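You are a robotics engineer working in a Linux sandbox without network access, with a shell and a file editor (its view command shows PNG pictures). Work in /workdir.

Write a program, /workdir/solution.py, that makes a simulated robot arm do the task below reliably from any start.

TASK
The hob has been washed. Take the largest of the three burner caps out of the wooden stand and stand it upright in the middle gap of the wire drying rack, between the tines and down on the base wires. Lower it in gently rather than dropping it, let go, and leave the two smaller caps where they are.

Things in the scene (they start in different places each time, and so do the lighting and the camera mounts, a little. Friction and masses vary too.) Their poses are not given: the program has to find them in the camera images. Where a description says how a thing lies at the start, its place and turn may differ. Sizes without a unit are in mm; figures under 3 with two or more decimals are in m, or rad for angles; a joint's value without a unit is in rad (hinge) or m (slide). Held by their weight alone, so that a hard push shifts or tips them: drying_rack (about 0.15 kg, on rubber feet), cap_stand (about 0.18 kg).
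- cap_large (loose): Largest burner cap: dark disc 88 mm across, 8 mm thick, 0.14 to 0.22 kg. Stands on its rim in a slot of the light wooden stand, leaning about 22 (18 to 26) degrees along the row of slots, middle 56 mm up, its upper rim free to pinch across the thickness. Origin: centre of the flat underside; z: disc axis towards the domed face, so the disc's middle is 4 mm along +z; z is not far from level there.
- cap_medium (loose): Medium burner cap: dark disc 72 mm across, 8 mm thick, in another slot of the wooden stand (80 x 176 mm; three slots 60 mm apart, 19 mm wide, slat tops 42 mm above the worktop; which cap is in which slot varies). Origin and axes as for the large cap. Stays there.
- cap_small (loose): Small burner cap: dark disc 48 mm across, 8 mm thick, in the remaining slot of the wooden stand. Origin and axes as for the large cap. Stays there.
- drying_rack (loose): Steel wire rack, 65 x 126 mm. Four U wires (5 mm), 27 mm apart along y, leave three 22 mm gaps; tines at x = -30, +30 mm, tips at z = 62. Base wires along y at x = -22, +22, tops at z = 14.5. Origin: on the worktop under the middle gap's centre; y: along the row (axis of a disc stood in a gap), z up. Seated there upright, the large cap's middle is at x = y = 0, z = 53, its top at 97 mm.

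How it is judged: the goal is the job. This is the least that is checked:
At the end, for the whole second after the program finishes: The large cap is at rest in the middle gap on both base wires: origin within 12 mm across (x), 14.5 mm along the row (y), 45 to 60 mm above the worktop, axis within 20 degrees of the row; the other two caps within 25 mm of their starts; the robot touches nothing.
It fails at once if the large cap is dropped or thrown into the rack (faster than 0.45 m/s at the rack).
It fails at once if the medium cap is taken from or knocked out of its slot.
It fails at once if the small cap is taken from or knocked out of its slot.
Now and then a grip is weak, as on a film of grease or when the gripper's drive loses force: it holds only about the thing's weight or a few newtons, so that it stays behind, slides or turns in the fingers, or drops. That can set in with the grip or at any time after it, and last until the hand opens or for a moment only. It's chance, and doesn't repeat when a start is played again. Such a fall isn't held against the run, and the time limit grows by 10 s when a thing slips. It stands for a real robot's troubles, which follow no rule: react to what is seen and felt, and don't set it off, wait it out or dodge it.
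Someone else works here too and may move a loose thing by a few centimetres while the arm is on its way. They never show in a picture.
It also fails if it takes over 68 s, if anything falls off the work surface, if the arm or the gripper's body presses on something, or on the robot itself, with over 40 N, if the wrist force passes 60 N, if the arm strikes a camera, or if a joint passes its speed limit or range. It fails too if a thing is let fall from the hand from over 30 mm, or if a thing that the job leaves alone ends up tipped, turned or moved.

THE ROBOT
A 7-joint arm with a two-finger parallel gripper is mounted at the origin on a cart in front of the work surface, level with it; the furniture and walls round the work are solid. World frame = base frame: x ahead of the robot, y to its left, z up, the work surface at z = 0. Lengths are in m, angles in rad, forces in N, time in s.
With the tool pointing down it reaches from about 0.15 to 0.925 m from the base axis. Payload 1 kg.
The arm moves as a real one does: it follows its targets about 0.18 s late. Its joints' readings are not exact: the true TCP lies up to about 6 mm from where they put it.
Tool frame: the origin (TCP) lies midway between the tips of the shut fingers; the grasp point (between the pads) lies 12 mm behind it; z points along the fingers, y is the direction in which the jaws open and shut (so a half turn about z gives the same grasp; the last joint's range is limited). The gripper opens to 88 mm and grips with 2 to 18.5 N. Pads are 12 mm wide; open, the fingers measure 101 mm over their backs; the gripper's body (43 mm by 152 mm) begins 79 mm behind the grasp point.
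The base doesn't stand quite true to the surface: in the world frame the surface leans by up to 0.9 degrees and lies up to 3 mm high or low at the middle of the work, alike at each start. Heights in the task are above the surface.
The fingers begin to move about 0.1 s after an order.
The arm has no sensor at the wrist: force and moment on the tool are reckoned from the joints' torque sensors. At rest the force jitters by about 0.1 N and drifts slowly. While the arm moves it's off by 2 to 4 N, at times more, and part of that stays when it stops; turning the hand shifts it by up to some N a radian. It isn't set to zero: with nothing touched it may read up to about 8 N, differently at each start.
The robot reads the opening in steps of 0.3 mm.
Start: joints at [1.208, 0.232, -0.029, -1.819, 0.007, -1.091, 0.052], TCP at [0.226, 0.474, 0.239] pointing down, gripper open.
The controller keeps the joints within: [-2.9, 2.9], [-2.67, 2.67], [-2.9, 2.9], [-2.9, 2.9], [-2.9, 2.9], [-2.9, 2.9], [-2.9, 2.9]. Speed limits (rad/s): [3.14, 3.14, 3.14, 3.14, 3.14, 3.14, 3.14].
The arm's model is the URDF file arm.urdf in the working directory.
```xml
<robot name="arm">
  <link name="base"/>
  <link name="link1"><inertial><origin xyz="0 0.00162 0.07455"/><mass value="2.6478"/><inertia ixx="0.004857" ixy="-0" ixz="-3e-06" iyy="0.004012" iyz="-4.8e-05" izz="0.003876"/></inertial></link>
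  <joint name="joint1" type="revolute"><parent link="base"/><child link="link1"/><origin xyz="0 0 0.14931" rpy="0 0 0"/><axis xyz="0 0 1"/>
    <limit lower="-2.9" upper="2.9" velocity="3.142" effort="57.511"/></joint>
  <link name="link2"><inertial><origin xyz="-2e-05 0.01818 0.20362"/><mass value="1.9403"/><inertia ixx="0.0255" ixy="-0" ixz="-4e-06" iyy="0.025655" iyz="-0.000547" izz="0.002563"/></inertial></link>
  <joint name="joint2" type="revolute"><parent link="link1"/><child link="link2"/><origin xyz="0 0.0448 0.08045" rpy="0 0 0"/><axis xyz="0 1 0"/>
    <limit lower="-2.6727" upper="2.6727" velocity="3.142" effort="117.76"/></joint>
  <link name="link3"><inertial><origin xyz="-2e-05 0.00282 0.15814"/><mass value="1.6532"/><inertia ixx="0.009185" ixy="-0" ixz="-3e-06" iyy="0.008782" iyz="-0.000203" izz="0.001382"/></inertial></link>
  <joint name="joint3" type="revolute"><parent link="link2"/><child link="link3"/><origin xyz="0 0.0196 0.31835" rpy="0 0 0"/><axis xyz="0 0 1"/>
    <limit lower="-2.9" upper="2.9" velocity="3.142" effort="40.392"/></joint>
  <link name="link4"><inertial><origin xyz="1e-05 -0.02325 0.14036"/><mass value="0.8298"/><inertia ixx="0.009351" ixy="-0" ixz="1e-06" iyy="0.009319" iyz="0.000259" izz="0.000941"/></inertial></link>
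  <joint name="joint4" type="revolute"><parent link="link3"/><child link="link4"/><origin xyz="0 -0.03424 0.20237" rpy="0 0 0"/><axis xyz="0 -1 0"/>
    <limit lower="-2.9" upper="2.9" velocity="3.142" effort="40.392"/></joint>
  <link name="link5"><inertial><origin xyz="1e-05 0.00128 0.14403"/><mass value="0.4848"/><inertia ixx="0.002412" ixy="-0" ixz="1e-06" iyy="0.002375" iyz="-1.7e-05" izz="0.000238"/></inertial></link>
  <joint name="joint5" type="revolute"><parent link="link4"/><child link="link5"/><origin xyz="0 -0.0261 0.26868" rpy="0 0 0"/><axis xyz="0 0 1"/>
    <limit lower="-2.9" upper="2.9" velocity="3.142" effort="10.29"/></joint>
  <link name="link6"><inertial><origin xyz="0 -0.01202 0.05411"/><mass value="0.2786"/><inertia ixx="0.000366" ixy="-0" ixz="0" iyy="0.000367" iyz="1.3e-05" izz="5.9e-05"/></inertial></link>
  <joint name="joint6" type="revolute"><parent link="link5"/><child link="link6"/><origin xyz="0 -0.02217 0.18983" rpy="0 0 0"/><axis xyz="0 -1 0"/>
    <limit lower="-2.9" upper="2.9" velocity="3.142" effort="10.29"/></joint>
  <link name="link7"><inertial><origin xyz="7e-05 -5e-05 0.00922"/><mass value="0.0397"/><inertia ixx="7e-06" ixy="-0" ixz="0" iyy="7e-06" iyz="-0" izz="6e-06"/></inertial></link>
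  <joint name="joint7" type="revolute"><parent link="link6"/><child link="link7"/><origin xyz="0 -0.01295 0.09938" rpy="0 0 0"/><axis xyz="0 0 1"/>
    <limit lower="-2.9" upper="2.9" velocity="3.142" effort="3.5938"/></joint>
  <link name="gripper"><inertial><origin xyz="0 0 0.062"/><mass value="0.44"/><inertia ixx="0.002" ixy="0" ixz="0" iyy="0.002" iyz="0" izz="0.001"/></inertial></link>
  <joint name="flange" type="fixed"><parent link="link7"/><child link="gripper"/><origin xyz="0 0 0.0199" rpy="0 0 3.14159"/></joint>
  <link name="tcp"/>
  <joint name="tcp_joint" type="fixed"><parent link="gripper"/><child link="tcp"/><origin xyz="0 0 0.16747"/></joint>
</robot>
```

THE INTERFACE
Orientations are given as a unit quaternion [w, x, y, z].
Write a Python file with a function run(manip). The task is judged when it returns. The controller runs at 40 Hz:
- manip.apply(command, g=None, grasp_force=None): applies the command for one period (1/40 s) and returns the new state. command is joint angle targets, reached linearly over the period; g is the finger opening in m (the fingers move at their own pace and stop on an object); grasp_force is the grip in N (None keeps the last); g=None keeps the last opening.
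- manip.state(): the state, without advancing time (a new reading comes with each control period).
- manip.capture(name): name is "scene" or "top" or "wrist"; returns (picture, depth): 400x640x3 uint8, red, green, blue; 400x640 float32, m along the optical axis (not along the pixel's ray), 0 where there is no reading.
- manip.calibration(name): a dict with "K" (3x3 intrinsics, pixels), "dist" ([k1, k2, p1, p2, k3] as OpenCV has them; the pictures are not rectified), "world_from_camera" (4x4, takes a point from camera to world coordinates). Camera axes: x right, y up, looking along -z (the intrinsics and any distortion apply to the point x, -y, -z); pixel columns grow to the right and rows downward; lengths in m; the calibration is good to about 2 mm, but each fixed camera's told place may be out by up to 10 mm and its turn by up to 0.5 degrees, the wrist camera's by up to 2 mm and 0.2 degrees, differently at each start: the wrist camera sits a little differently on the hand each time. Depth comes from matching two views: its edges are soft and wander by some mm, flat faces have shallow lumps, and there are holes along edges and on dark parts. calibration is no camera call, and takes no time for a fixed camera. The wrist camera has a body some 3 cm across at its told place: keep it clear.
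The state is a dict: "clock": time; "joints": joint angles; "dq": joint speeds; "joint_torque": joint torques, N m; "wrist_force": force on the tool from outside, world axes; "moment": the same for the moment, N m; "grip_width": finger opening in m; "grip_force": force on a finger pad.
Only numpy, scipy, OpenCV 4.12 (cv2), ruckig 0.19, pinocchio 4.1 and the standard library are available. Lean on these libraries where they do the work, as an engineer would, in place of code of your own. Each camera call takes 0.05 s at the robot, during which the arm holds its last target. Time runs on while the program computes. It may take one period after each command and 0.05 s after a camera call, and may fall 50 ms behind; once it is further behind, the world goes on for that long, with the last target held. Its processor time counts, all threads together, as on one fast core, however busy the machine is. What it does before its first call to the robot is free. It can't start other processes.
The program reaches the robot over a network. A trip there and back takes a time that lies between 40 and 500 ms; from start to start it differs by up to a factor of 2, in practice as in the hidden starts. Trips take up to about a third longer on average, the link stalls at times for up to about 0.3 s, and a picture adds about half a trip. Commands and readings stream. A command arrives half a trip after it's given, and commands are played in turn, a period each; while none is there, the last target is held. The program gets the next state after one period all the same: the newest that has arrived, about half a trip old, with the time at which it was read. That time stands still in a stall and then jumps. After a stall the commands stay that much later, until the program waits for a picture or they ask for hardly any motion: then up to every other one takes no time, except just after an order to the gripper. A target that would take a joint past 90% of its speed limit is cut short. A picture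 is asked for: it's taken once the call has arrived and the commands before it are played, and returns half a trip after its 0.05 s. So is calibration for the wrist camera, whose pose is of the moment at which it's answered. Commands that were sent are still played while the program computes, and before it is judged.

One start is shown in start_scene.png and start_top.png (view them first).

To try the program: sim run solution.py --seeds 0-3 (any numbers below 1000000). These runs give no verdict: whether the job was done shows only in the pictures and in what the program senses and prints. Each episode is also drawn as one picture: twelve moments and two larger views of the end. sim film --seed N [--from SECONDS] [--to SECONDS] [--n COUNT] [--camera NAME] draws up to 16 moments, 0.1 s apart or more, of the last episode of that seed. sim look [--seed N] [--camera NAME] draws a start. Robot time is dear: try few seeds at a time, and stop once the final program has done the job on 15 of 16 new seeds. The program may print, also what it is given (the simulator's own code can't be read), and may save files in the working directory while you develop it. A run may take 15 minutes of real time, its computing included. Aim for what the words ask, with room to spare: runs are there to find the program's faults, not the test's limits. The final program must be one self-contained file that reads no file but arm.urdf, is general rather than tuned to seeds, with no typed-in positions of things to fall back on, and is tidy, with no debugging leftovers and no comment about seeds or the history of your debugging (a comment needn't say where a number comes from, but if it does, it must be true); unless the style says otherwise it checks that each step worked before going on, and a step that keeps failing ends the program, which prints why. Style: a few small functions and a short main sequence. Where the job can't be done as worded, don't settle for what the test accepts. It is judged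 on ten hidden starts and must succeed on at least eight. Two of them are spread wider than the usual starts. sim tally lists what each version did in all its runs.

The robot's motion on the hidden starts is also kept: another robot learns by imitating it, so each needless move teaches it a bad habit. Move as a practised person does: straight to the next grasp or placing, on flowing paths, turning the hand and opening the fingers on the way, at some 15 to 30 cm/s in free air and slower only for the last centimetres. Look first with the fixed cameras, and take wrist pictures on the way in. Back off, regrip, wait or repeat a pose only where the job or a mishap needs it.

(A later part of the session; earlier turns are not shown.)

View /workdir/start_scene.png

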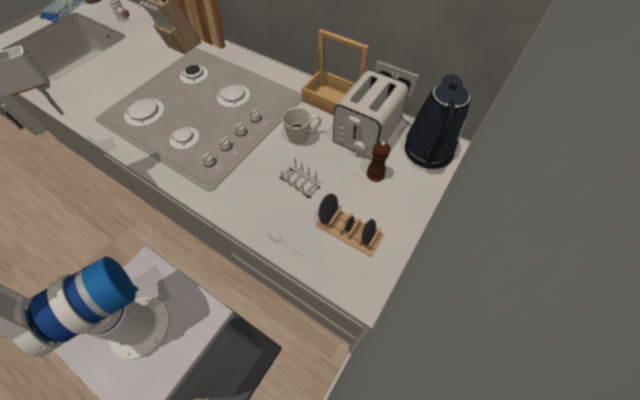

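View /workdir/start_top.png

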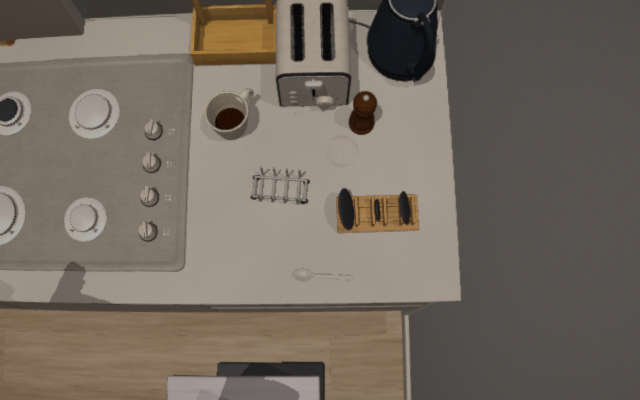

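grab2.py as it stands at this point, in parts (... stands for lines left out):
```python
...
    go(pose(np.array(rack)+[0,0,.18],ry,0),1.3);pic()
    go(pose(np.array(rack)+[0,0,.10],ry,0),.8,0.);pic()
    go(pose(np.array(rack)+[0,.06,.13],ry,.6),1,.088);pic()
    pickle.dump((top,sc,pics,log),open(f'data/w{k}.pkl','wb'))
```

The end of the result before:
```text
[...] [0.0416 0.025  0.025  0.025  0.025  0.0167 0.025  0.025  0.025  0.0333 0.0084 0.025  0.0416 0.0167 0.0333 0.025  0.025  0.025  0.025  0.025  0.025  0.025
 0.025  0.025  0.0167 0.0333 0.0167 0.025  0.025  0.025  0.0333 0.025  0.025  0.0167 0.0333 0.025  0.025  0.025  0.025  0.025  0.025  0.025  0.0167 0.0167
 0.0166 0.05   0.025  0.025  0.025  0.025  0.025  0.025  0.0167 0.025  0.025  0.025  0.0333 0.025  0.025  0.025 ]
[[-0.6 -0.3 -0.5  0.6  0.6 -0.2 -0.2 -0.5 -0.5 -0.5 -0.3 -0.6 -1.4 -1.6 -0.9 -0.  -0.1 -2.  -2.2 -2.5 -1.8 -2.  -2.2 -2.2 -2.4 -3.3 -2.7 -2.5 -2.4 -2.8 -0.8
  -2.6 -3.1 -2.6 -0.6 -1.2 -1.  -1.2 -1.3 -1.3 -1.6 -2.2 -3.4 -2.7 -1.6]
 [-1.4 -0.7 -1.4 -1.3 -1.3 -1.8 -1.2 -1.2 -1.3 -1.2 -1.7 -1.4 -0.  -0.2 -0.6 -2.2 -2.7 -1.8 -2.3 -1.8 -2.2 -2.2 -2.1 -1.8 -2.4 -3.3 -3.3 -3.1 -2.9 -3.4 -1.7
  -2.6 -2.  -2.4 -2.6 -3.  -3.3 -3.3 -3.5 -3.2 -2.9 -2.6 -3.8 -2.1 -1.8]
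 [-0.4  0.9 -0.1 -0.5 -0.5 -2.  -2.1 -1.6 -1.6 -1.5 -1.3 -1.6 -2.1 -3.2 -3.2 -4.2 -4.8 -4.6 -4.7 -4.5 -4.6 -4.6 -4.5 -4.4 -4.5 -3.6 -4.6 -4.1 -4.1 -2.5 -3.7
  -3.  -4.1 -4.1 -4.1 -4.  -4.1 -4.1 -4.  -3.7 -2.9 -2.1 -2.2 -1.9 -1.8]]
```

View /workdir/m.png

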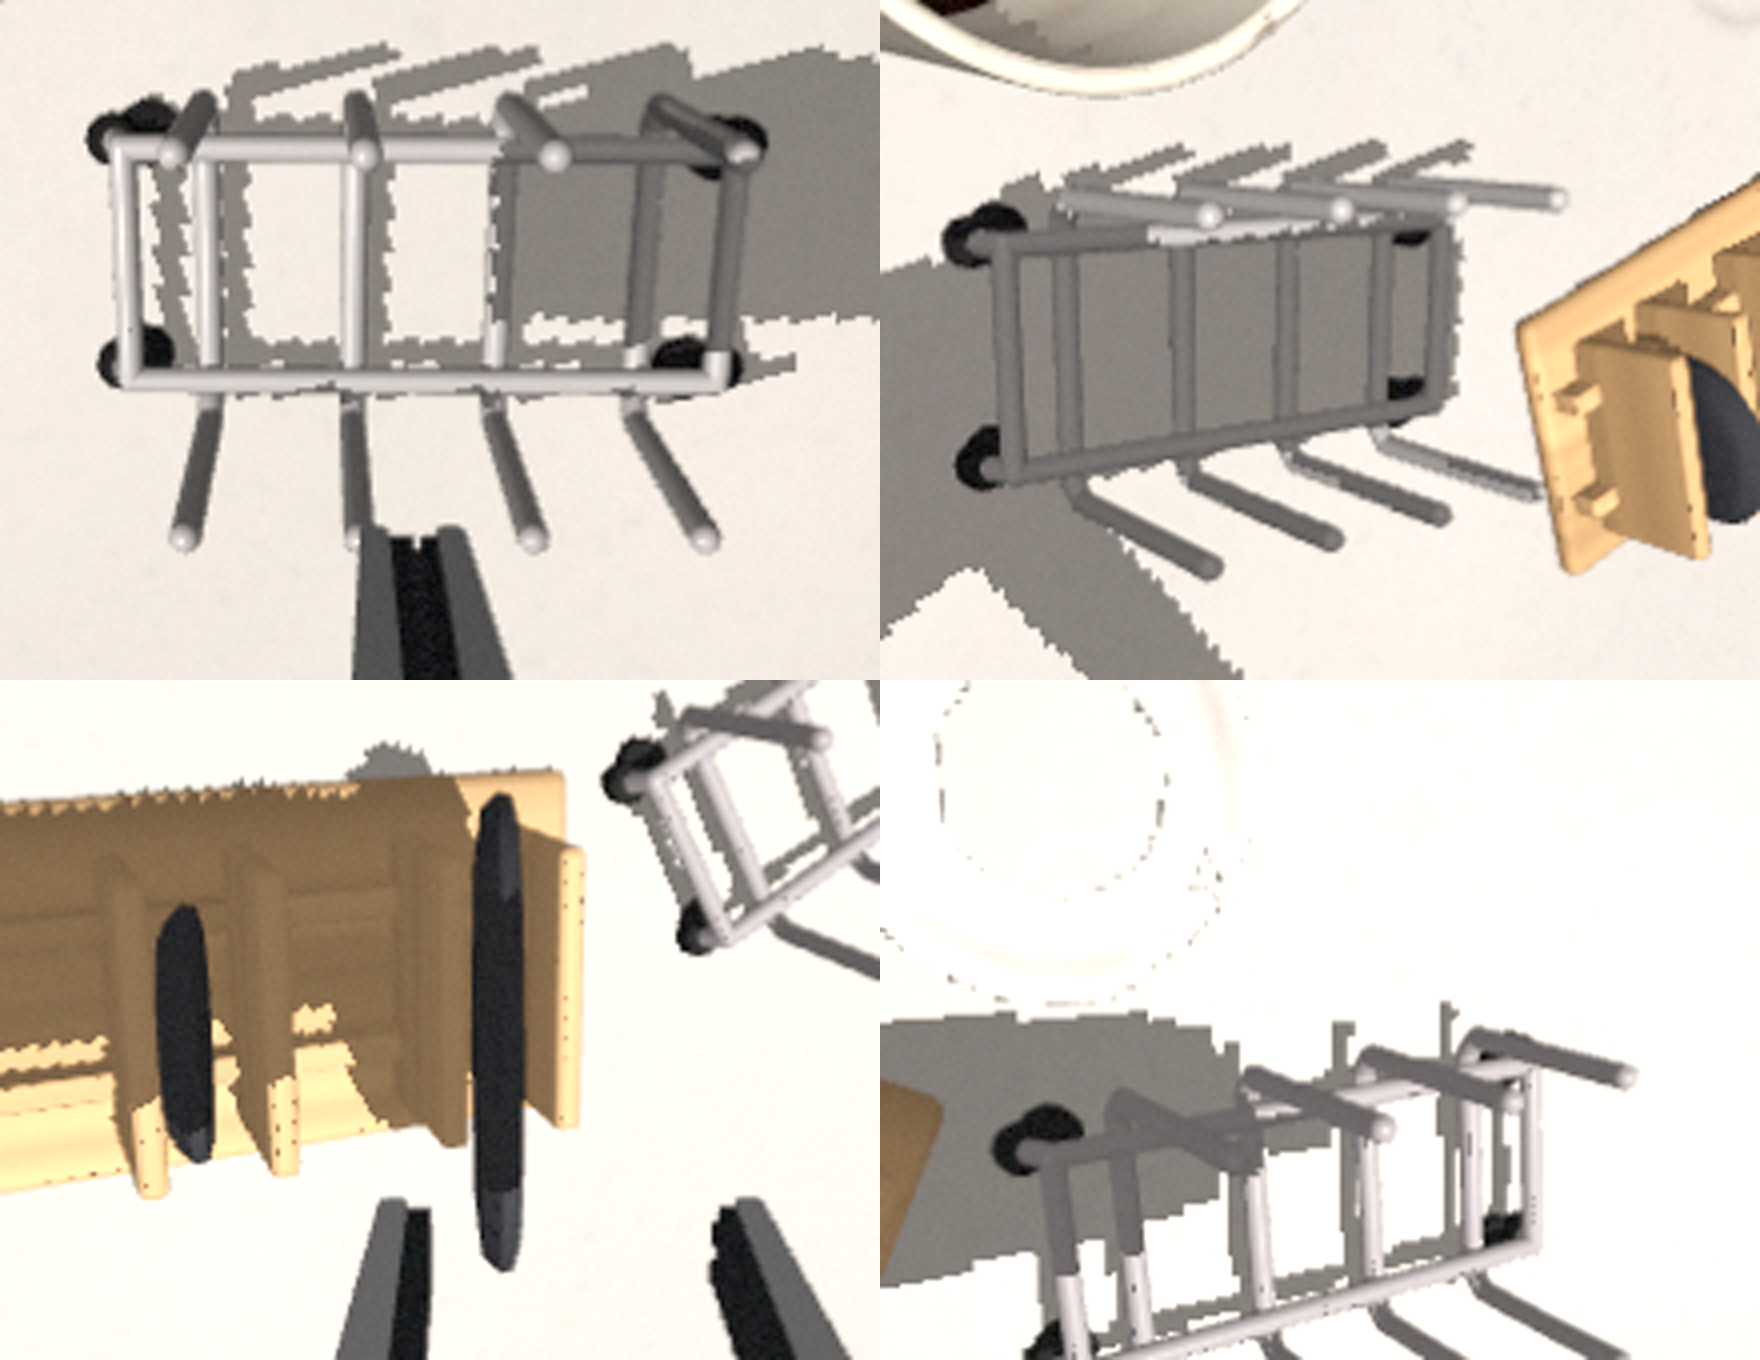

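```bash
cd /workdir; cat > solution.py <<'E'
"""Move the largest burner cap from the wooden stand into the middle gap of the drying rack."""
from collections import namedtuple

import cv2
import numpy as np
import pinocchio as pin
import ruckig
from scipy.interpolate import BSpline
from scipy.ndimage import map_coordinates
from scipy.optimize import least_squares, minimize
from scipy.spatial.transform import Rotation

cv2.setNumThreads(1)

DT = 1 / 40
UP = np.array([0.0, 0.0, 1.0])
RADIUS, THICKNESS = 0.044, 0.008        # the large cap
STAND_LEAN = np.radians(22)
SLAT_TOP, TINE_TOP, SEAT_HEIGHT = 0.042, 0.062, 0.053
PINCH = 0.010                           # fingertips stop this far short of the cap's middle
LOOK = 0.130                            # fingertips to the cap's middle for a wrist picture
CARRY_HEIGHT = 0.160                    # of the cap's middle
OPENING, GRIP = 0.036, 18.5
FAST, NEAR, CREEP = 0.28, 0.15, 0.010   # m/s

Cap = namedtuple("Cap", "centre yaw lean")      # lean: of the top, along the row
Rack = namedtuple("Rack", "origin yaw")


class Mishap(Exception):
    """A step did not work."""


def attitude(yaw, lean=0.0):
    """Hand pointing down with the jaws along a row turned by yaw, leaning along that row."""
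    return Rotation.from_euler("ZX", [yaw, np.pi - lean]).as_matrix()


def backed(pose, distance):
    """The pose drawn back along the fingers."""
    return pin.SE3(pose.rotation, pose.translation - distance * pose.rotation[:, 2])


# ---------------------------------------------------------------- seeing

class View:
    """One picture with its points in the world and their heights above the worktop."""

    rays = {}

    def __init__(self, name, picture, depth, calibration):
        self.K, self.dist = np.array(calibration["K"]), np.array(calibration["dist"])
        self.camera = np.array(calibration["world_from_camera"]) @ np.diag([1.0, -1, -1, 1])
        if name not in self.rays:
            flat = cv2.initUndistortRectifyMap  # placeholder
            pixels = np.mgrid[:depth.shape[0], :depth.shape[1]][::-1].reshape(2, -1).T
            flat = cv2.undistortPoints(pixels[:, None].astype("f4"), self.K, self.dist)
            self.rays[name] = np.dstack([flat.reshape(*depth.shape, 2), np.ones_like(depth)])
        self.name, self.picture, self.depth, self.valid = name, picture, depth, depth > 0
        self.points = cv2.transform(self.rays[name] * depth[..., None], self.camera[:3])
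        self.plane = self.fit_worktop()
        self.height = self.above(self.points)
        bare = (self.valid & (abs(self.height) < 0.004))[::4, ::4]
        self.white = np.percentile(picture[::4, ::4][bare], 75, axis=0)

    def fit_worktop(self):
        points = self.points[::5, ::5][self.valid[::5, ::5]].astype(float)
        points = points[(points[:, 0] > 0.2) & (abs(points[:, 2]) < 0.04)]
        terms = np.c_[points[:, :2], np.ones(len(points))]
        plane = np.array([0, 0, np.median(points[:, 2])])
        for band in (0.012, 0.006, 0.004, 0.003):
            near = abs(terms @ plane - points[:, 2]) < band
            plane = np.linalg.lstsq(terms[near], points[near, 2], rcond=None)[0]
        return plane

    def above(self, p):
        a, b, c = map(float, self.plane)
        return p[..., 2] - (a * p[..., 0] + b * p[..., 1] + c)

    def on_worktop(self, x, y, height=0.0):
        return np.stack([x, y, self.plane[0] * x + self.plane[1] * y + self.plane[2] + height], -1)

    def project(self, p):
        local = (p - self.camera[:3, 3]) @ self.camera[:3, :3]
        flat = local[..., :2] / np.maximum(local[..., 2:], 0.01)
        r2 = np.minimum((flat ** 2).sum(-1, keepdims=True), 1.5)
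        return flat * (1 + r2 * (self.dist[0] + r2 * self.dist[1])) * self.K[0, 0] + self.K[:2, 2]


def dark_blobs(view):
    """Outline and points of each dark, colourless patch low on the worktop and about cap-sized."""
    colour = view.picture / view.white.astype("f4")
    red, blue = colour[..., 0], colour[..., 2]
    dark = (red < 0.42) & (red - blue < 0.10) & ~(view.valid & (view.height > 0.125))
    dark = cv2.morphologyEx(dark.astype("u1"), cv2.MORPH_OPEN, np.ones((3, 3), "u1"))
    for outline in cv2.findContours(dark, cv2.RETR_EXTERNAL, cv2.CHAIN_APPROX_SIMPLE)[0]:
        if cv2.contourArea(outline) < 60:
            continue
        inside = cv2.drawContours(np.zeros_like(dark), [outline], 0, 1, -1)
        inside = cv2.erode(inside, None).astype(bool) & view.valid
        if inside.sum() < 10 or np.median(view.height[inside]) < 0.003:
            continue
        size = 2 * cv2.minEnclosingCircle(outline)[1] * np.median(view.depth[inside]) / view.K[0, 0]
        if 1.5 * RADIUS < size < 2.8 * RADIUS:
            points = view.points[inside].astype(float)
            yield outline[:, 0].astype(float), points[::len(points) // 150 + 1]


def circle(count):
    angle = np.linspace(0, 2 * np.pi, count, endpoint=False)
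    return np.c_[np.cos(angle), np.sin(angle)]


RIM = np.array([[RADIUS * c, side * THICKNESS / 2, RADIUS * s]
                for side in (-1, 1) for c, s in circle(48)])
DIRECTIONS = circle(24)


def fit_cap(view, outline, points, yaw, lean):
    """Fit the large cap to a patch's outline and depth; returns the misfit and the cap."""
    seen = (outline @ DIRECTIONS.T).max(0) + 0.4
    distance = np.linalg.norm(points.mean(0) - view.camera[:3, 3])
    depth_noise = 0.001 + 0.004 * distance

    def residuals(x):
        axes = attitude(x[3], x[4])
        rim = x[:3] + RIM @ axes.T
        reach = view.project(rim) @ DIRECTIONS.T
        excess = reach.max(0) - seen
        in_slot = view.above(rim[reach.argmax(0)]) < SLAT_TOP
        excess = np.where(in_slot & (excess > 0), 0.1 * excess, excess)
        local = (points - x[:3]) @ axes
        outside = np.maximum(np.hypot(local[:, 0], local[:, 2]) - RADIUS,
                             abs(local[:, 1]) - THICKNESS / 2)
        return np.r_[excess / 0.7, outside / depth_noise * np.sqrt(24 / len(points)),
                     (x[4] - lean) / 0.06, (view.above(x[:3]) - 0.055) / 0.004]

    start = np.r_[view.on_worktop(*points.mean(0)[:2], 0.055), yaw, lean]
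    fit = least_squares(residuals, start, loss="soft_l1", x_scale=[1, 1, 1, 20, 20], max_nfev=20,
                        ftol=1e-3)
    return fit.cost, Cap(fit.x[:3], *fit.x[3:])


def find_cap(view, near=None):
    """The patch that fits the large cap best, anywhere or close to an earlier sighting."""
    fits = []
    for outline, points in dark_blobs(view):
        middle = points.mean(0)
        if near and np.linalg.norm(middle - near.centre) > 0.08:
            continue
        along = np.linalg.svd(points[:, :2] - middle[:2], full_matrices=False)[2][0]
        yaw = np.arctan(along[1] / along[0])
        for lean in [near.lean] if near else [STAND_LEAN, -STAND_LEAN]:
            fits.append(fit_cap(view, outline, points, yaw, lean))
    print("   cap fits", view.name, [round(f[0], 1) for f in fits])
    misfit, cap = min(fits, key=lambda fit: fit[0], default=(np.inf, None))
    if misfit > 40:
        raise Mishap(f"the large cap is not to be seen in the {view.name} picture")
    return cap


def wire(a, b):
    return np.linspace(a, b, int(np.linalg.norm(np.subtract(a, b)) / 0.003) + 1)


U_ROWS = (-0.0405, -0.0135, 0.0135, 0.0405)
BASE = np.vstack([wire((x, -0.056, 0.012), (x, 0.056, 0.012)) for x in (-0.022, 0.022)]
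                 + [wire((-0.02, y, 0.012), (0.02, y, 0.012)) for y in (-0.056, 0.056)]
                 + [wire((-0.02, y, 0.007), (0.02, y, 0.007)) for y in U_ROWS])
TINES = np.vstack([wire((x, y, 0.02), (x, y, 0.059)) for x in (-0.03, 0.03) for y in U_ROWS])
GAPS = np.vstack([wire((-0.012, y, 0.01), (0.012, y, 0.01)) for y in (-0.027, 0, 0.027)]
                 + [wire((-0.02, y, 0.01), (0.02, y, 0.01)) for y in (-0.069, 0.069)])


def wire_map(view):
    """How much each pixel looks like a wire, 0 to 1: raised from close by, dark from afar."""
    height = np.where(view.valid, view.height, -1).astype("f4")
    height = np.where(view.valid, height, cv2.dilate(height, np.ones((5, 5), "u1")))
    if view.name == "wrist":
        ridge = cv2.morphologyEx(np.maximum(height, 0), cv2.MORPH_TOPHAT, np.ones((17, 17), "u1"))
        ridge = np.tanh(ridge / 0.007)
    else:
        grey = view.picture[..., 2].astype("f4") / view.white[2]
        ridge = np.tanh(cv2.morphologyEx(grey, cv2.MORPH_BLACKHAT, np.ones((7, 7), "u1")) / 0.25)
    colour = view.picture.astype("i2")
    wood = colour[..., 0] - colour[..., 2] > 0.35 * colour[..., 0] + 8
    other = wood | (height > TINE_TOP + 0.008) | (height < -0.02)
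    return cv2.GaussianBlur(np.where(other, 0, ridge).astype("f4"), None, 0.8)


def search_rack(view, wires, low, high, step=0.002):
    """Best (x, y, yaw) of the rack's base on a grid between the corners low and high."""
    x, y = np.mgrid[low[0]:high[0]:step, low[1]:high[1]:step]
    plan = cv2.remap(wires, view.project(view.on_worktop(x, y, 0.01)).astype("f4"), None,
                     cv2.INTER_LINEAR)
    half, found = int(0.08 / step), []
    for yaw in np.radians(np.arange(-90, 90, 5)):
        kernel = np.zeros((2 * half + 1, 2 * half + 1), "f4")
        for part, weight in ((BASE, 1), (GAPS, -0.8)):
            cells = np.rint(Rotation.from_euler("z", yaw).apply(part)[:, :2] / step).astype(int)
            np.add.at(kernel, tuple(cells.T + half), weight / len(part))
        score = cv2.filter2D(plan, -1, kernel, borderType=cv2.BORDER_CONSTANT)
        best = score.argmax()
        found.append((score.flat[best], x.flat[best], y.flat[best], yaw))
    return np.array(max(found)[1:])


def find_rack(view, near=None):
    """Fit the rack's wires to the picture, anywhere in reach or close to an earlier sighting."""
    wires = wire_map(view)
    if near:
        start = search_rack(view, wires, near.origin - 0.14, near.origin + 0.14)
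    else:
        start = search_rack(view, wires, (0.25, -0.55), (0.85, 0.55), 0.003)
    model = np.vstack([BASE, TINES])

    def match(x, part=model):
        pixels = view.project(view.on_worktop(*x[:2]) + part @ pin.rpy.rpyToMatrix(0, 0, x[2]).T)
        return map_coordinates(wires, pixels.T[::-1], order=1).mean()

    simplex = start + np.vstack([np.zeros(3), np.diag([0.002, 0.002, 0.04])])
    x = minimize(lambda x: -match(x), start, method="Nelder-Mead",
                 options=dict(initial_simplex=simplex, xatol=2e-4, fatol=1e-3)).x
    print("   rack fit", view.name, np.round([match(x, BASE), match(x, TINES), match(x, GAPS)], 2))
    if match(x) - match(x, GAPS) < 0.15:
        raise Mishap(f"the rack is not to be seen in the {view.name} picture")
    return Rack(view.on_worktop(*x[:2]), x[2])


def cap_in_hand(view, hand):
    """The held cap's middle in the tool frame, from the points on its rim."""
    local = (view.points[view.valid & (view.depth < 0.26)] - hand.translation) @ hand.rotation
    x, y, z = local.T
    rim = local[(abs(y) < 0.005) & (abs(x) > 0.012) & (abs(x) < 0.07) & (abs(z) < 0.06)]
    if len(rim) < 100:
        raise Mishap("the cap is not in the hand")
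    rim = rim[::len(rim) // 300 + 1]
    fit = least_squares(lambda c: np.linalg.norm(rim[:, ::2] - c, axis=1) - RADIUS, [0, 0.03],
                        loss="cauchy", f_scale=0.001)
    print("   in hand", fit.x, len(rim), np.median(rim[:, 1]), np.median(abs(fit.fun)))
    return np.array([fit.x[0], np.median(rim[:, 1]), fit.x[1]])


# ---------------------------------------------------------------- moving

class Robot:
    def __init__(self, manip):
        self.model = pin.buildModelFromUrdf("arm.urdf")
        self.data, self.tcp = self.model.createData(), self.model.getFrameId("tcp")
        self.manip, self.state = manip, manip.state()
        self.q = np.array(self.state["joints"])
        self.opening = self.state["grip_width"]
        mount = np.array(manip.calibration("wrist")["world_from_camera"])
        self.wrist_mount = self.pose().inverse().homogeneous @ mount
        self.wrist = manip.calibration("wrist")

    def pose(self, q=None):
        pin.framesForwardKinematics(self.model, self.data, self.q if q is None else q)
        return self.data.oMf[self.tcp].copy()

    def hand(self):
        """The tool's pose as last read."""
        return self.pose(np.array(self.state["joints"]))

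    def step(self, pose=None):
        """One period towards a pose, keeping the elbow upright."""
        if pose is not None:
            for _ in range(3):
                error = pin.log6(self.pose().actInv(pose)).vector
                J = pin.computeFrameJacobian(self.model, self.data, self.q, self.tcp)
                posture = -np.eye(7)[2] * self.q[2] * min(0.1, 5 * np.linalg.norm(error))
                self.q = self.q + posture + J.T @ np.linalg.solve(J @ J.T + 1e-5 * np.eye(6),
                                                                  error - J @ posture)
        self.state = self.manip.apply(self.q, self.opening, GRIP)

    def wait(self, done, seconds):
        for _ in range(int(seconds / DT)):
            self.step()
            if done():
                return True
        return False

    def move(self, poses, speed, creep=0.0, stop_if=lambda: False):
        """Glide to the last pose, rounding the corners at the others and creeping at the end.

        Returns False if stop_if cut the move short."""
        start = self.pose()
        corners = np.array([np.r_[p.translation, pin.log3(p.rotation @ start.rotation.T)]
                            for p in [start, *poses]])
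        order = min(2, len(poses))
        knots = np.r_[[0] * order, np.linspace(0, 1, len(corners) - order + 1), [1] * order]
        curve, u = BSpline(knots, corners, order), np.linspace(0, 1, 400)
        pieces = np.diff(curve(u), axis=0) * [1, 1, 1, 0.15, 0.15, 0.15]
        arc = np.r_[0, np.cumsum(np.linalg.norm(pieces, axis=1))]

        timer, now, out = ruckig.Ruckig(1, DT), ruckig.InputParameter(1), ruckig.OutputParameter(1)
        now.max_acceleration, now.max_jerk = [0.7], [5.0]
        legs = [(arc[-1] - creep, speed, CREEP), (arc[-1], CREEP, 0)] if creep else [(arc[-1], speed, 0)]
        for end, top_speed, end_speed in legs:
            now.target_position, now.target_velocity = [end], [end_speed]
            now.max_velocity = [top_speed]
            result, stopped = ruckig.Result.Working, False
            while result == ruckig.Result.Working:
                result = timer.update(now, out)
                out.pass_to_input(now)
                x = curve(np.interp(out.new_position[0], arc, u))
                self.step(pin.SE3(pin.exp3(x[3:]) @ start.rotation, x[:3]))
                if not stopped and stop_if():
                    stopped = True
                    now.control_interface = ruckig.ControlInterface.Velocity
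                    now.target_velocity, now.max_acceleration, now.max_jerk = [0], [2.0], [30.0]
            if stopped:
                return False
        return True

    def look(self, name):
        if name == "wrist":
            for _ in range(6):
                self.step()
        picture, depth = self.manip.capture(name)
        self.state = self.manip.state()
        if name == "wrist":
            calibration = dict(self.wrist, world_from_camera=self.hand().homogeneous @ self.wrist_mount)
        else:
            calibration = self.manip.calibration(name)
        return View(name, picture, depth, calibration)

    def bump(self, limit):
        """A test for the force on the hand having changed by limit from what it is now."""
        before = np.array(self.state["wrist_force"])
        return lambda: np.linalg.norm(self.state["wrist_force"] - before) > limit

    def holding(self):
        return 0.004 < self.state["grip_width"] < 0.013


# ---------------------------------------------------------------- the job

def pinch_pose(cap):
    return backed(pin.SE3(attitude(cap.yaw, cap.lean), cap.centre), PINCH)


def pick(robot, cap):
    robot.opening = OPENING
    above = backed(pinch_pose(cap), LOOK - PINCH)
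    robot.move([backed(above, 0.07), above], FAST)
    cap = find_cap(robot.look("wrist"), cap)
    print("cap", cap)
    pinch = pinch_pose(cap)
    if not robot.move([backed(pinch, 0.08), backed(pinch, 0.05), pinch], NEAR, stop_if=robot.bump(10)):
        raise Mishap("the fingers bumped into something")
    robot.wait(lambda: False, 0.1)
    robot.opening = 0.0
    if not robot.wait(lambda: robot.holding() and robot.state["grip_force"] > 0.7 * GRIP, 2.0):
        raise Mishap("no firm grip")
    return cap


def carry(robot, rack):
    start = robot.pose()
    over = pin.SE3(attitude(rack.yaw), rack.origin + (CARRY_HEIGHT + PINCH - 0.01) * UP)
    if not robot.move([backed(start, 0.03), backed(start, 0.135), backed(over, 0.025), over], FAST,
                      stop_if=lambda: not robot.holding()):
        raise Mishap("the cap slipped out")


def place(robot, rack):
    view = robot.look("wrist")
    held, rack = cap_in_hand(view, robot.hand()), find_rack(view, rack)
    print("rack", rack, held)
    axes = attitude(rack.yaw)
    seat = pin.SE3(axes, rack.origin + SEAT_HEIGHT * UP - axes @ held)
    robot.move([backed(seat, 0.08), backed(seat, 0.05), backed(seat, -0.002)], NEAR, creep=0.006,
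               stop_if=robot.bump(8))
    robot.wait(lambda: False, 0.4)
    robot.opening = 0.045
    robot.wait(lambda: robot.state["grip_width"] > 0.025, 2.0)
    robot.move([backed(robot.pose(), 0.11)], FAST)
    view = robot.look("wrist")
    print(find_rack(view, rack), find_cap(view, Cap(rack.origin + SEAT_HEIGHT * UP, rack.yaw, 0)))


def run(manip):
    robot = Robot(manip)
    view = robot.look("top")
    cap, rack = find_cap(view), find_rack(view)
    print(cap, rack)
    try:
        pick(robot, cap)
        carry(robot, rack)
        place(robot, rack)
    except Mishap as mishap:
        print("stopped:", mishap)
E
sed -i '/placeholder/d' solution.py
cat > off.py <<'E'
from u import *
import solution as S, time
def draw(v,cap=None,rack=None,z=3):
    im=cv2.resize(v.picture[...,::-1],None,fx=z,fy=z,interpolation=cv2.INTER_CUBIC);pts=[]
    if cap: pts.append((cap.centre+S.RIM@S.attitude(cap.yaw,cap.lean).T,(0,255,0)))
    if rack: pts.append((rack.origin+np.vstack([S.BASE,S.TINES])@pin.rpy.rpyToMatrix(0,0,rack.yaw).T,(0,0,255)))
    for P,c in pts:
        for p in v.project(P): cv2.circle(im,tuple(np.rint((p+.5)*z-.5).astype(int).tolist()),1,c,-1)
    return im
def tr(f,*a):
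    t=time.process_time()
    try: r=f(*a)
    except S.Mishap as e: r=None;print(e)
    print('  ',r,round(time.process_time()-t,3));return r
if __name__=='__main__':
  o=[]
  for k in range(6):
    S.View.rays.clear()
    d=pickle.load(open(f'data/s{k}.pkl','rb'));t=time.process_time();v=S.View('top',*d['top']);print(k,time.process_time()-t,v.plane,v.white)
    o.append(draw(v,tr(S.find_cap,v),tr(S.find_rack,v))[300:780,540:1380])
  cv2.imwrite('m.png',np.vstack([np.hstack(o[i:i+2]) for i in (0,2,4)]))
  o=[]
  for k in (0,1):
    S.View.rays.clear()
    top,sc,pics,log=pickle.load(open(f'data/w{k}.pkl','rb'));v=S.View('top',*top);c,r=tr(S.find_cap,v),tr(S.find_rack,v)
    for i,p in enumerate(pics):
      t=time.process_time();v=S.View('wrist',*p[:3]);print(k,i,time.process_time()-t)
      im=draw(v,tr(S.find_cap,v,c),tr(S.find_rack,v,r))[200:850,500:1500]
      if i in(0,3,4): o.append(im)
  cv2.imwrite('m2.png',np.hstack([np.vstack(o[:3]),np.vstack(o[3:])]))
E
OMP_NUM_THREADS=1 python3 off.py
```

View /workdir/m.png

View /workdir/m2.png

```text
0 0.04738013299999999 [-0.0041  0.0036  0.0111] [156. 149. 143.]
   cap fits top [np.float64(5.8), np.float64(35.5), np.float64(16.8), np.float64(41.1), np.float64(112.3), np.float64(118.4), np.float64(150.1), np.float64(162.5), np.float64(103.9), np.float64(93.0)]
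   Cap(centre=array([ 0.5577, -0.1496,  0.061 ]), yaw=np.float64(-0.36577965561733883), lean=np.float64(0.37313425378492526)) 0.083
   rack fit top [0.7  0.86 0.03]
   Rack(origin=array([ 0.5597, -0.2903,  0.0077]), yaw=np.float64(0.054424643956291735)) 0.224
1 0.0459980889999998 [0.     0.0127 0.0132] [155. 148. 137.]
   cap fits top [np.float64(10.8), np.float64(28.4), np.float64(165.5), np.float64(154.8), np.float64(154.9), np.float64(158.9)]
   Cap(centre=array([ 0.5235, -0.1839,  0.0621]), yaw=np.float64(0.13826182657347877), lean=np.float64(0.33655634470036927)) 0.077
   rack fit top [0.67 0.83 0.03]
   Rack(origin=array([ 0.5711, -0.0083,  0.0131]), yaw=np.float64(-0.28798566755303234)) 0.213
2 0.030641582999999972 [-0.0032  0.017   0.0034] [159. 149. 133.]
   cap fits top [np.float64(26.0), np.float64(28.7), np.float64(6.8), np.float64(31.0), np.float64(84.8), np.float64(81.1), np.float64(94.2), np.float64(90.0)]
   Cap(centre=array([ 0.4626, -0.0452,  0.0521]), yaw=np.float64(0.37212904892973864), lean=np.float64(0.36732090283442675)) 0.064
   rack fit top [0.8  0.85 0.03]
   Rack(origin=array([ 0.5881, -0.237 , -0.0025]), yaw=np.float64(0.30080952360294055)) 0.183
3 0.035988614000000085 [-0.005   0.0106  0.0056] [151. 145. 136.]
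   cap fits top [np.float64(13.1), np.float64(19.0), np.float64(7.3), np.float64(16.3), np.float64(105.2), np.float64(115.0), np.float64(130.3), np.float64(121.9), np.float64(10.4), np.float64(20.7)]
   Cap(centre=array([ 0.5774, -0.2356,  0.049 ]), yaw=np.float64(0.37089274109255177), lean=np.float64(0.3525530897626223)) 0.091
   rack fit top [0.69 0.81 0.03]
   Rack(origin=array([ 0.5652, -0.0103,  0.0027]), yaw=np.float64(-0.3414944813872268)) 0.158
4 0.030406576999999935 [-0.0062  0.0114  0.003 ] [158. 160. 161.]
   cap fits top [np.float64(10.1), np.float64(22.6), np.float64(12.1), np.float64(28.6), np.float64(98.0), np.float64(106.6), np.float64(131.9), np.float64(137.5), np.float64(29.7), np.float64(22.3)]
   Cap(centre=array([ 0.5051, -0.2999,  0.0479]), yaw=np.float64(-0.15588020085272877), lean=np.float64(0.3629556167823413)) 0.097
   rack fit top [0.7  0.87 0.02]
   Rack(origin=array([ 0.5397,  0.0038, -0.0003]), yaw=np.float64(-0.2994759837936764)) 0.161
5 0.033745667999999895 [-0.0028  0.0103 -0.0001] [159. 162. 159.]
   cap fits top [np.float64(17.1), np.float64(35.5), np.float64(6.3), np.float64(41.8), np.float64(97.5), np.float64(112.8), np.float64(111.9), np.float64(112.9)]
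   Cap(centre=array([ 0.616 , -0.0735,  0.0452]), yaw=np.float64(-0.4411431103029288), lean=np.float64(0.35460616613925217)) 0.062
   rack fit top [0.74 0.85 0.02]
   Rack(origin=array([ 0.5337, -0.3501, -0.0052]), yaw=np.float64(-0.16533727888843153)) 0.153
   cap fits top [np.float64(5.8), np.float64(35.5), np.float64(16.8), np.float64(41.1), np.float64(112.3), np.float64(118.4), np.float64(150.1), np.float64(162.5), np.float64(103.9), np.float64(93.0)]
   Cap(centre=array([ 0.5577, -0.1496,  0.061 ]), yaw=np.float64(-0.36577965561733883), lean=np.float64(0.37313425378492526)) 0.065
   rack fit top [0.7  0.86 0.03]
   Rack(origin=array([ 0.5597, -0.2903,  0.0077]), yaw=np.float64(0.054424643956291735)) 0.151
0 0 0.03351093400000016
   cap fits wrist [np.float64(56.6)]
the large cap is not to be seen in the wrist picture
   None 0.023
   rack fit wrist [0.91 1.   0.1 ]
   Rack(origin=array([ 0.556 , -0.2635,  0.007 ]), yaw=np.float64(0.06424576705955605)) 0.074
0 1 0.006489408999999835
   cap fits wrist [np.float64(63.2)]
the large cap is not to be seen in the wrist picture
   None 0.022
   rack fit wrist [0.92 1.   0.1 ]
   Rack(origin=array([ 0.5556, -0.2633,  0.0064]), yaw=np.float64(0.06109662823777923)) 0.076
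0 2 0.008555335000000053
   cap fits wrist [np.float64(14.6)]
   Cap(centre=array([ 0.5636, -0.1418,  0.0602]), yaw=np.float64(-0.486516212404488), lean=np.float64(0.3389385764384617)) 0.022
   rack fit wrist [0.93 1.   0.08]
   Rack(origin=array([ 0.5553, -0.2647,  0.0078]), yaw=np.float64(0.05690467095277349)) 0.075
0 3 0.006415406999999984
   cap fits wrist [np.float64(328.1)]
the large cap is not to be seen in the wrist picture
   None 0.017
   rack fit wrist [0.93 1.   0.03]
   Rack(origin=array([ 0.5551, -0.2658,  0.0075]), yaw=np.float64(0.05466470993554541)) 0.075
0 4 0.0072586449999998415
   cap fits wrist [np.float64(359.4)]
the large cap is not to be seen in the wrist picture
   None 0.022
   rack fit wrist [0.94 0.88 0.03]
   Rack(origin=array([ 0.5546, -0.2654,  0.007 ]), yaw=np.float64(0.06533396163206595)) 0.074
0 5 0.006380862999999959
   cap fits wrist [np.float64(54.0)]
the large cap is not to be seen in the wrist picture
   None 0.018
   rack fit wrist [0.93 0.99 0.09]
   Rack(origin=array([ 0.5557, -0.2635,  0.0075]), yaw=np.float64(0.06211228214959086)) 0.077
   cap fits top [np.float64(10.8), np.float64(28.4), np.float64(165.5), np.float64(154.8), np.float64(154.9), np.float64(158.9)]
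   Cap(centre=array([ 0.5235, -0.1839,  0.0621]), yaw=np.float64(0.13826182657347877), lean=np.float64(0.33655634470036927)) 0.049
   rack fit top [0.67 0.83 0.03]
   Rack(origin=array([ 0.5711, -0.0083,  0.0131]), yaw=np.float64(-0.28798566755303234)) 0.154
1 0 0.03266812099999994
   cap fits wrist [np.float64(25.7)]
   Cap(centre=array([ 0.5203, -0.1847,  0.0597]), yaw=np.float64(0.08603435651984578), lean=np.float64(0.3653073579584862)) 0.021
   rack fit wrist [0.93 1.   0.06]
   Rack(origin=array([ 0.5722, -0.0085,  0.0071]), yaw=np.float64(-0.28402532582156115)) 0.088
1 1 0.00847431700000012
   cap fits wrist [np.float64(44.6), np.float64(19.8)]
   Cap(centre=array([ 0.5199, -0.1845,  0.0598]), yaw=np.float64(0.10087412592121295), lean=np.float64(0.3888070870600792)) 0.04
   rack fit wrist [0.8  0.79 0.03]
   Rack(origin=array([ 0.5885, -0.0172,  0.0067]), yaw=np.float64(-0.29063005067045633)) 0.094
1 2 0.007897771999999748
   cap fits wrist [np.float64(20.0)]
   Cap(centre=array([ 0.5184, -0.1864,  0.0589]), yaw=np.float64(0.021741250440791393), lean=np.float64(0.34723856568504163)) 0.024
   rack fit wrist [0.93 1.   0.05]
   Rack(origin=array([ 0.5886, -0.0188,  0.007 ]), yaw=np.float64(-0.2898399836929621)) 0.098
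1 3 0.009813120000000453
   cap fits wrist [np.float64(18.8)]
   Cap(centre=array([ 0.5189, -0.1849,  0.0599]), yaw=np.float64(0.0858155880092392), lean=np.float64(0.39082983019603745)) 0.031
   rack fit wrist [0.91 1.   0.  ]
   Rack(origin=array([ 0.5882, -0.0183,  0.0078]), yaw=np.float64(-0.28186137425510016)) 0.098
1 4 0.008600627000000749
   cap fits wrist [np.float64(69.1)]
the large cap is not to be seen in the wrist picture
   None 0.04
   rack fit wrist [0.93 0.99 0.01]
   Rack(origin=array([ 0.588 , -0.0175,  0.0073]), yaw=np.float64(-0.29424766430284666)) 0.092
1 5 0.007618458000000494
   cap fits wrist [np.float64(333.2)]
the large cap is not to be seen in the wrist picture
   None 0.022
   rack fit wrist [0.9 1.  0. ]
   Rack(origin=array([ 0.5884, -0.016 ,  0.0076]), yaw=np.float64(-0.28222949121369156)) 0.098
```

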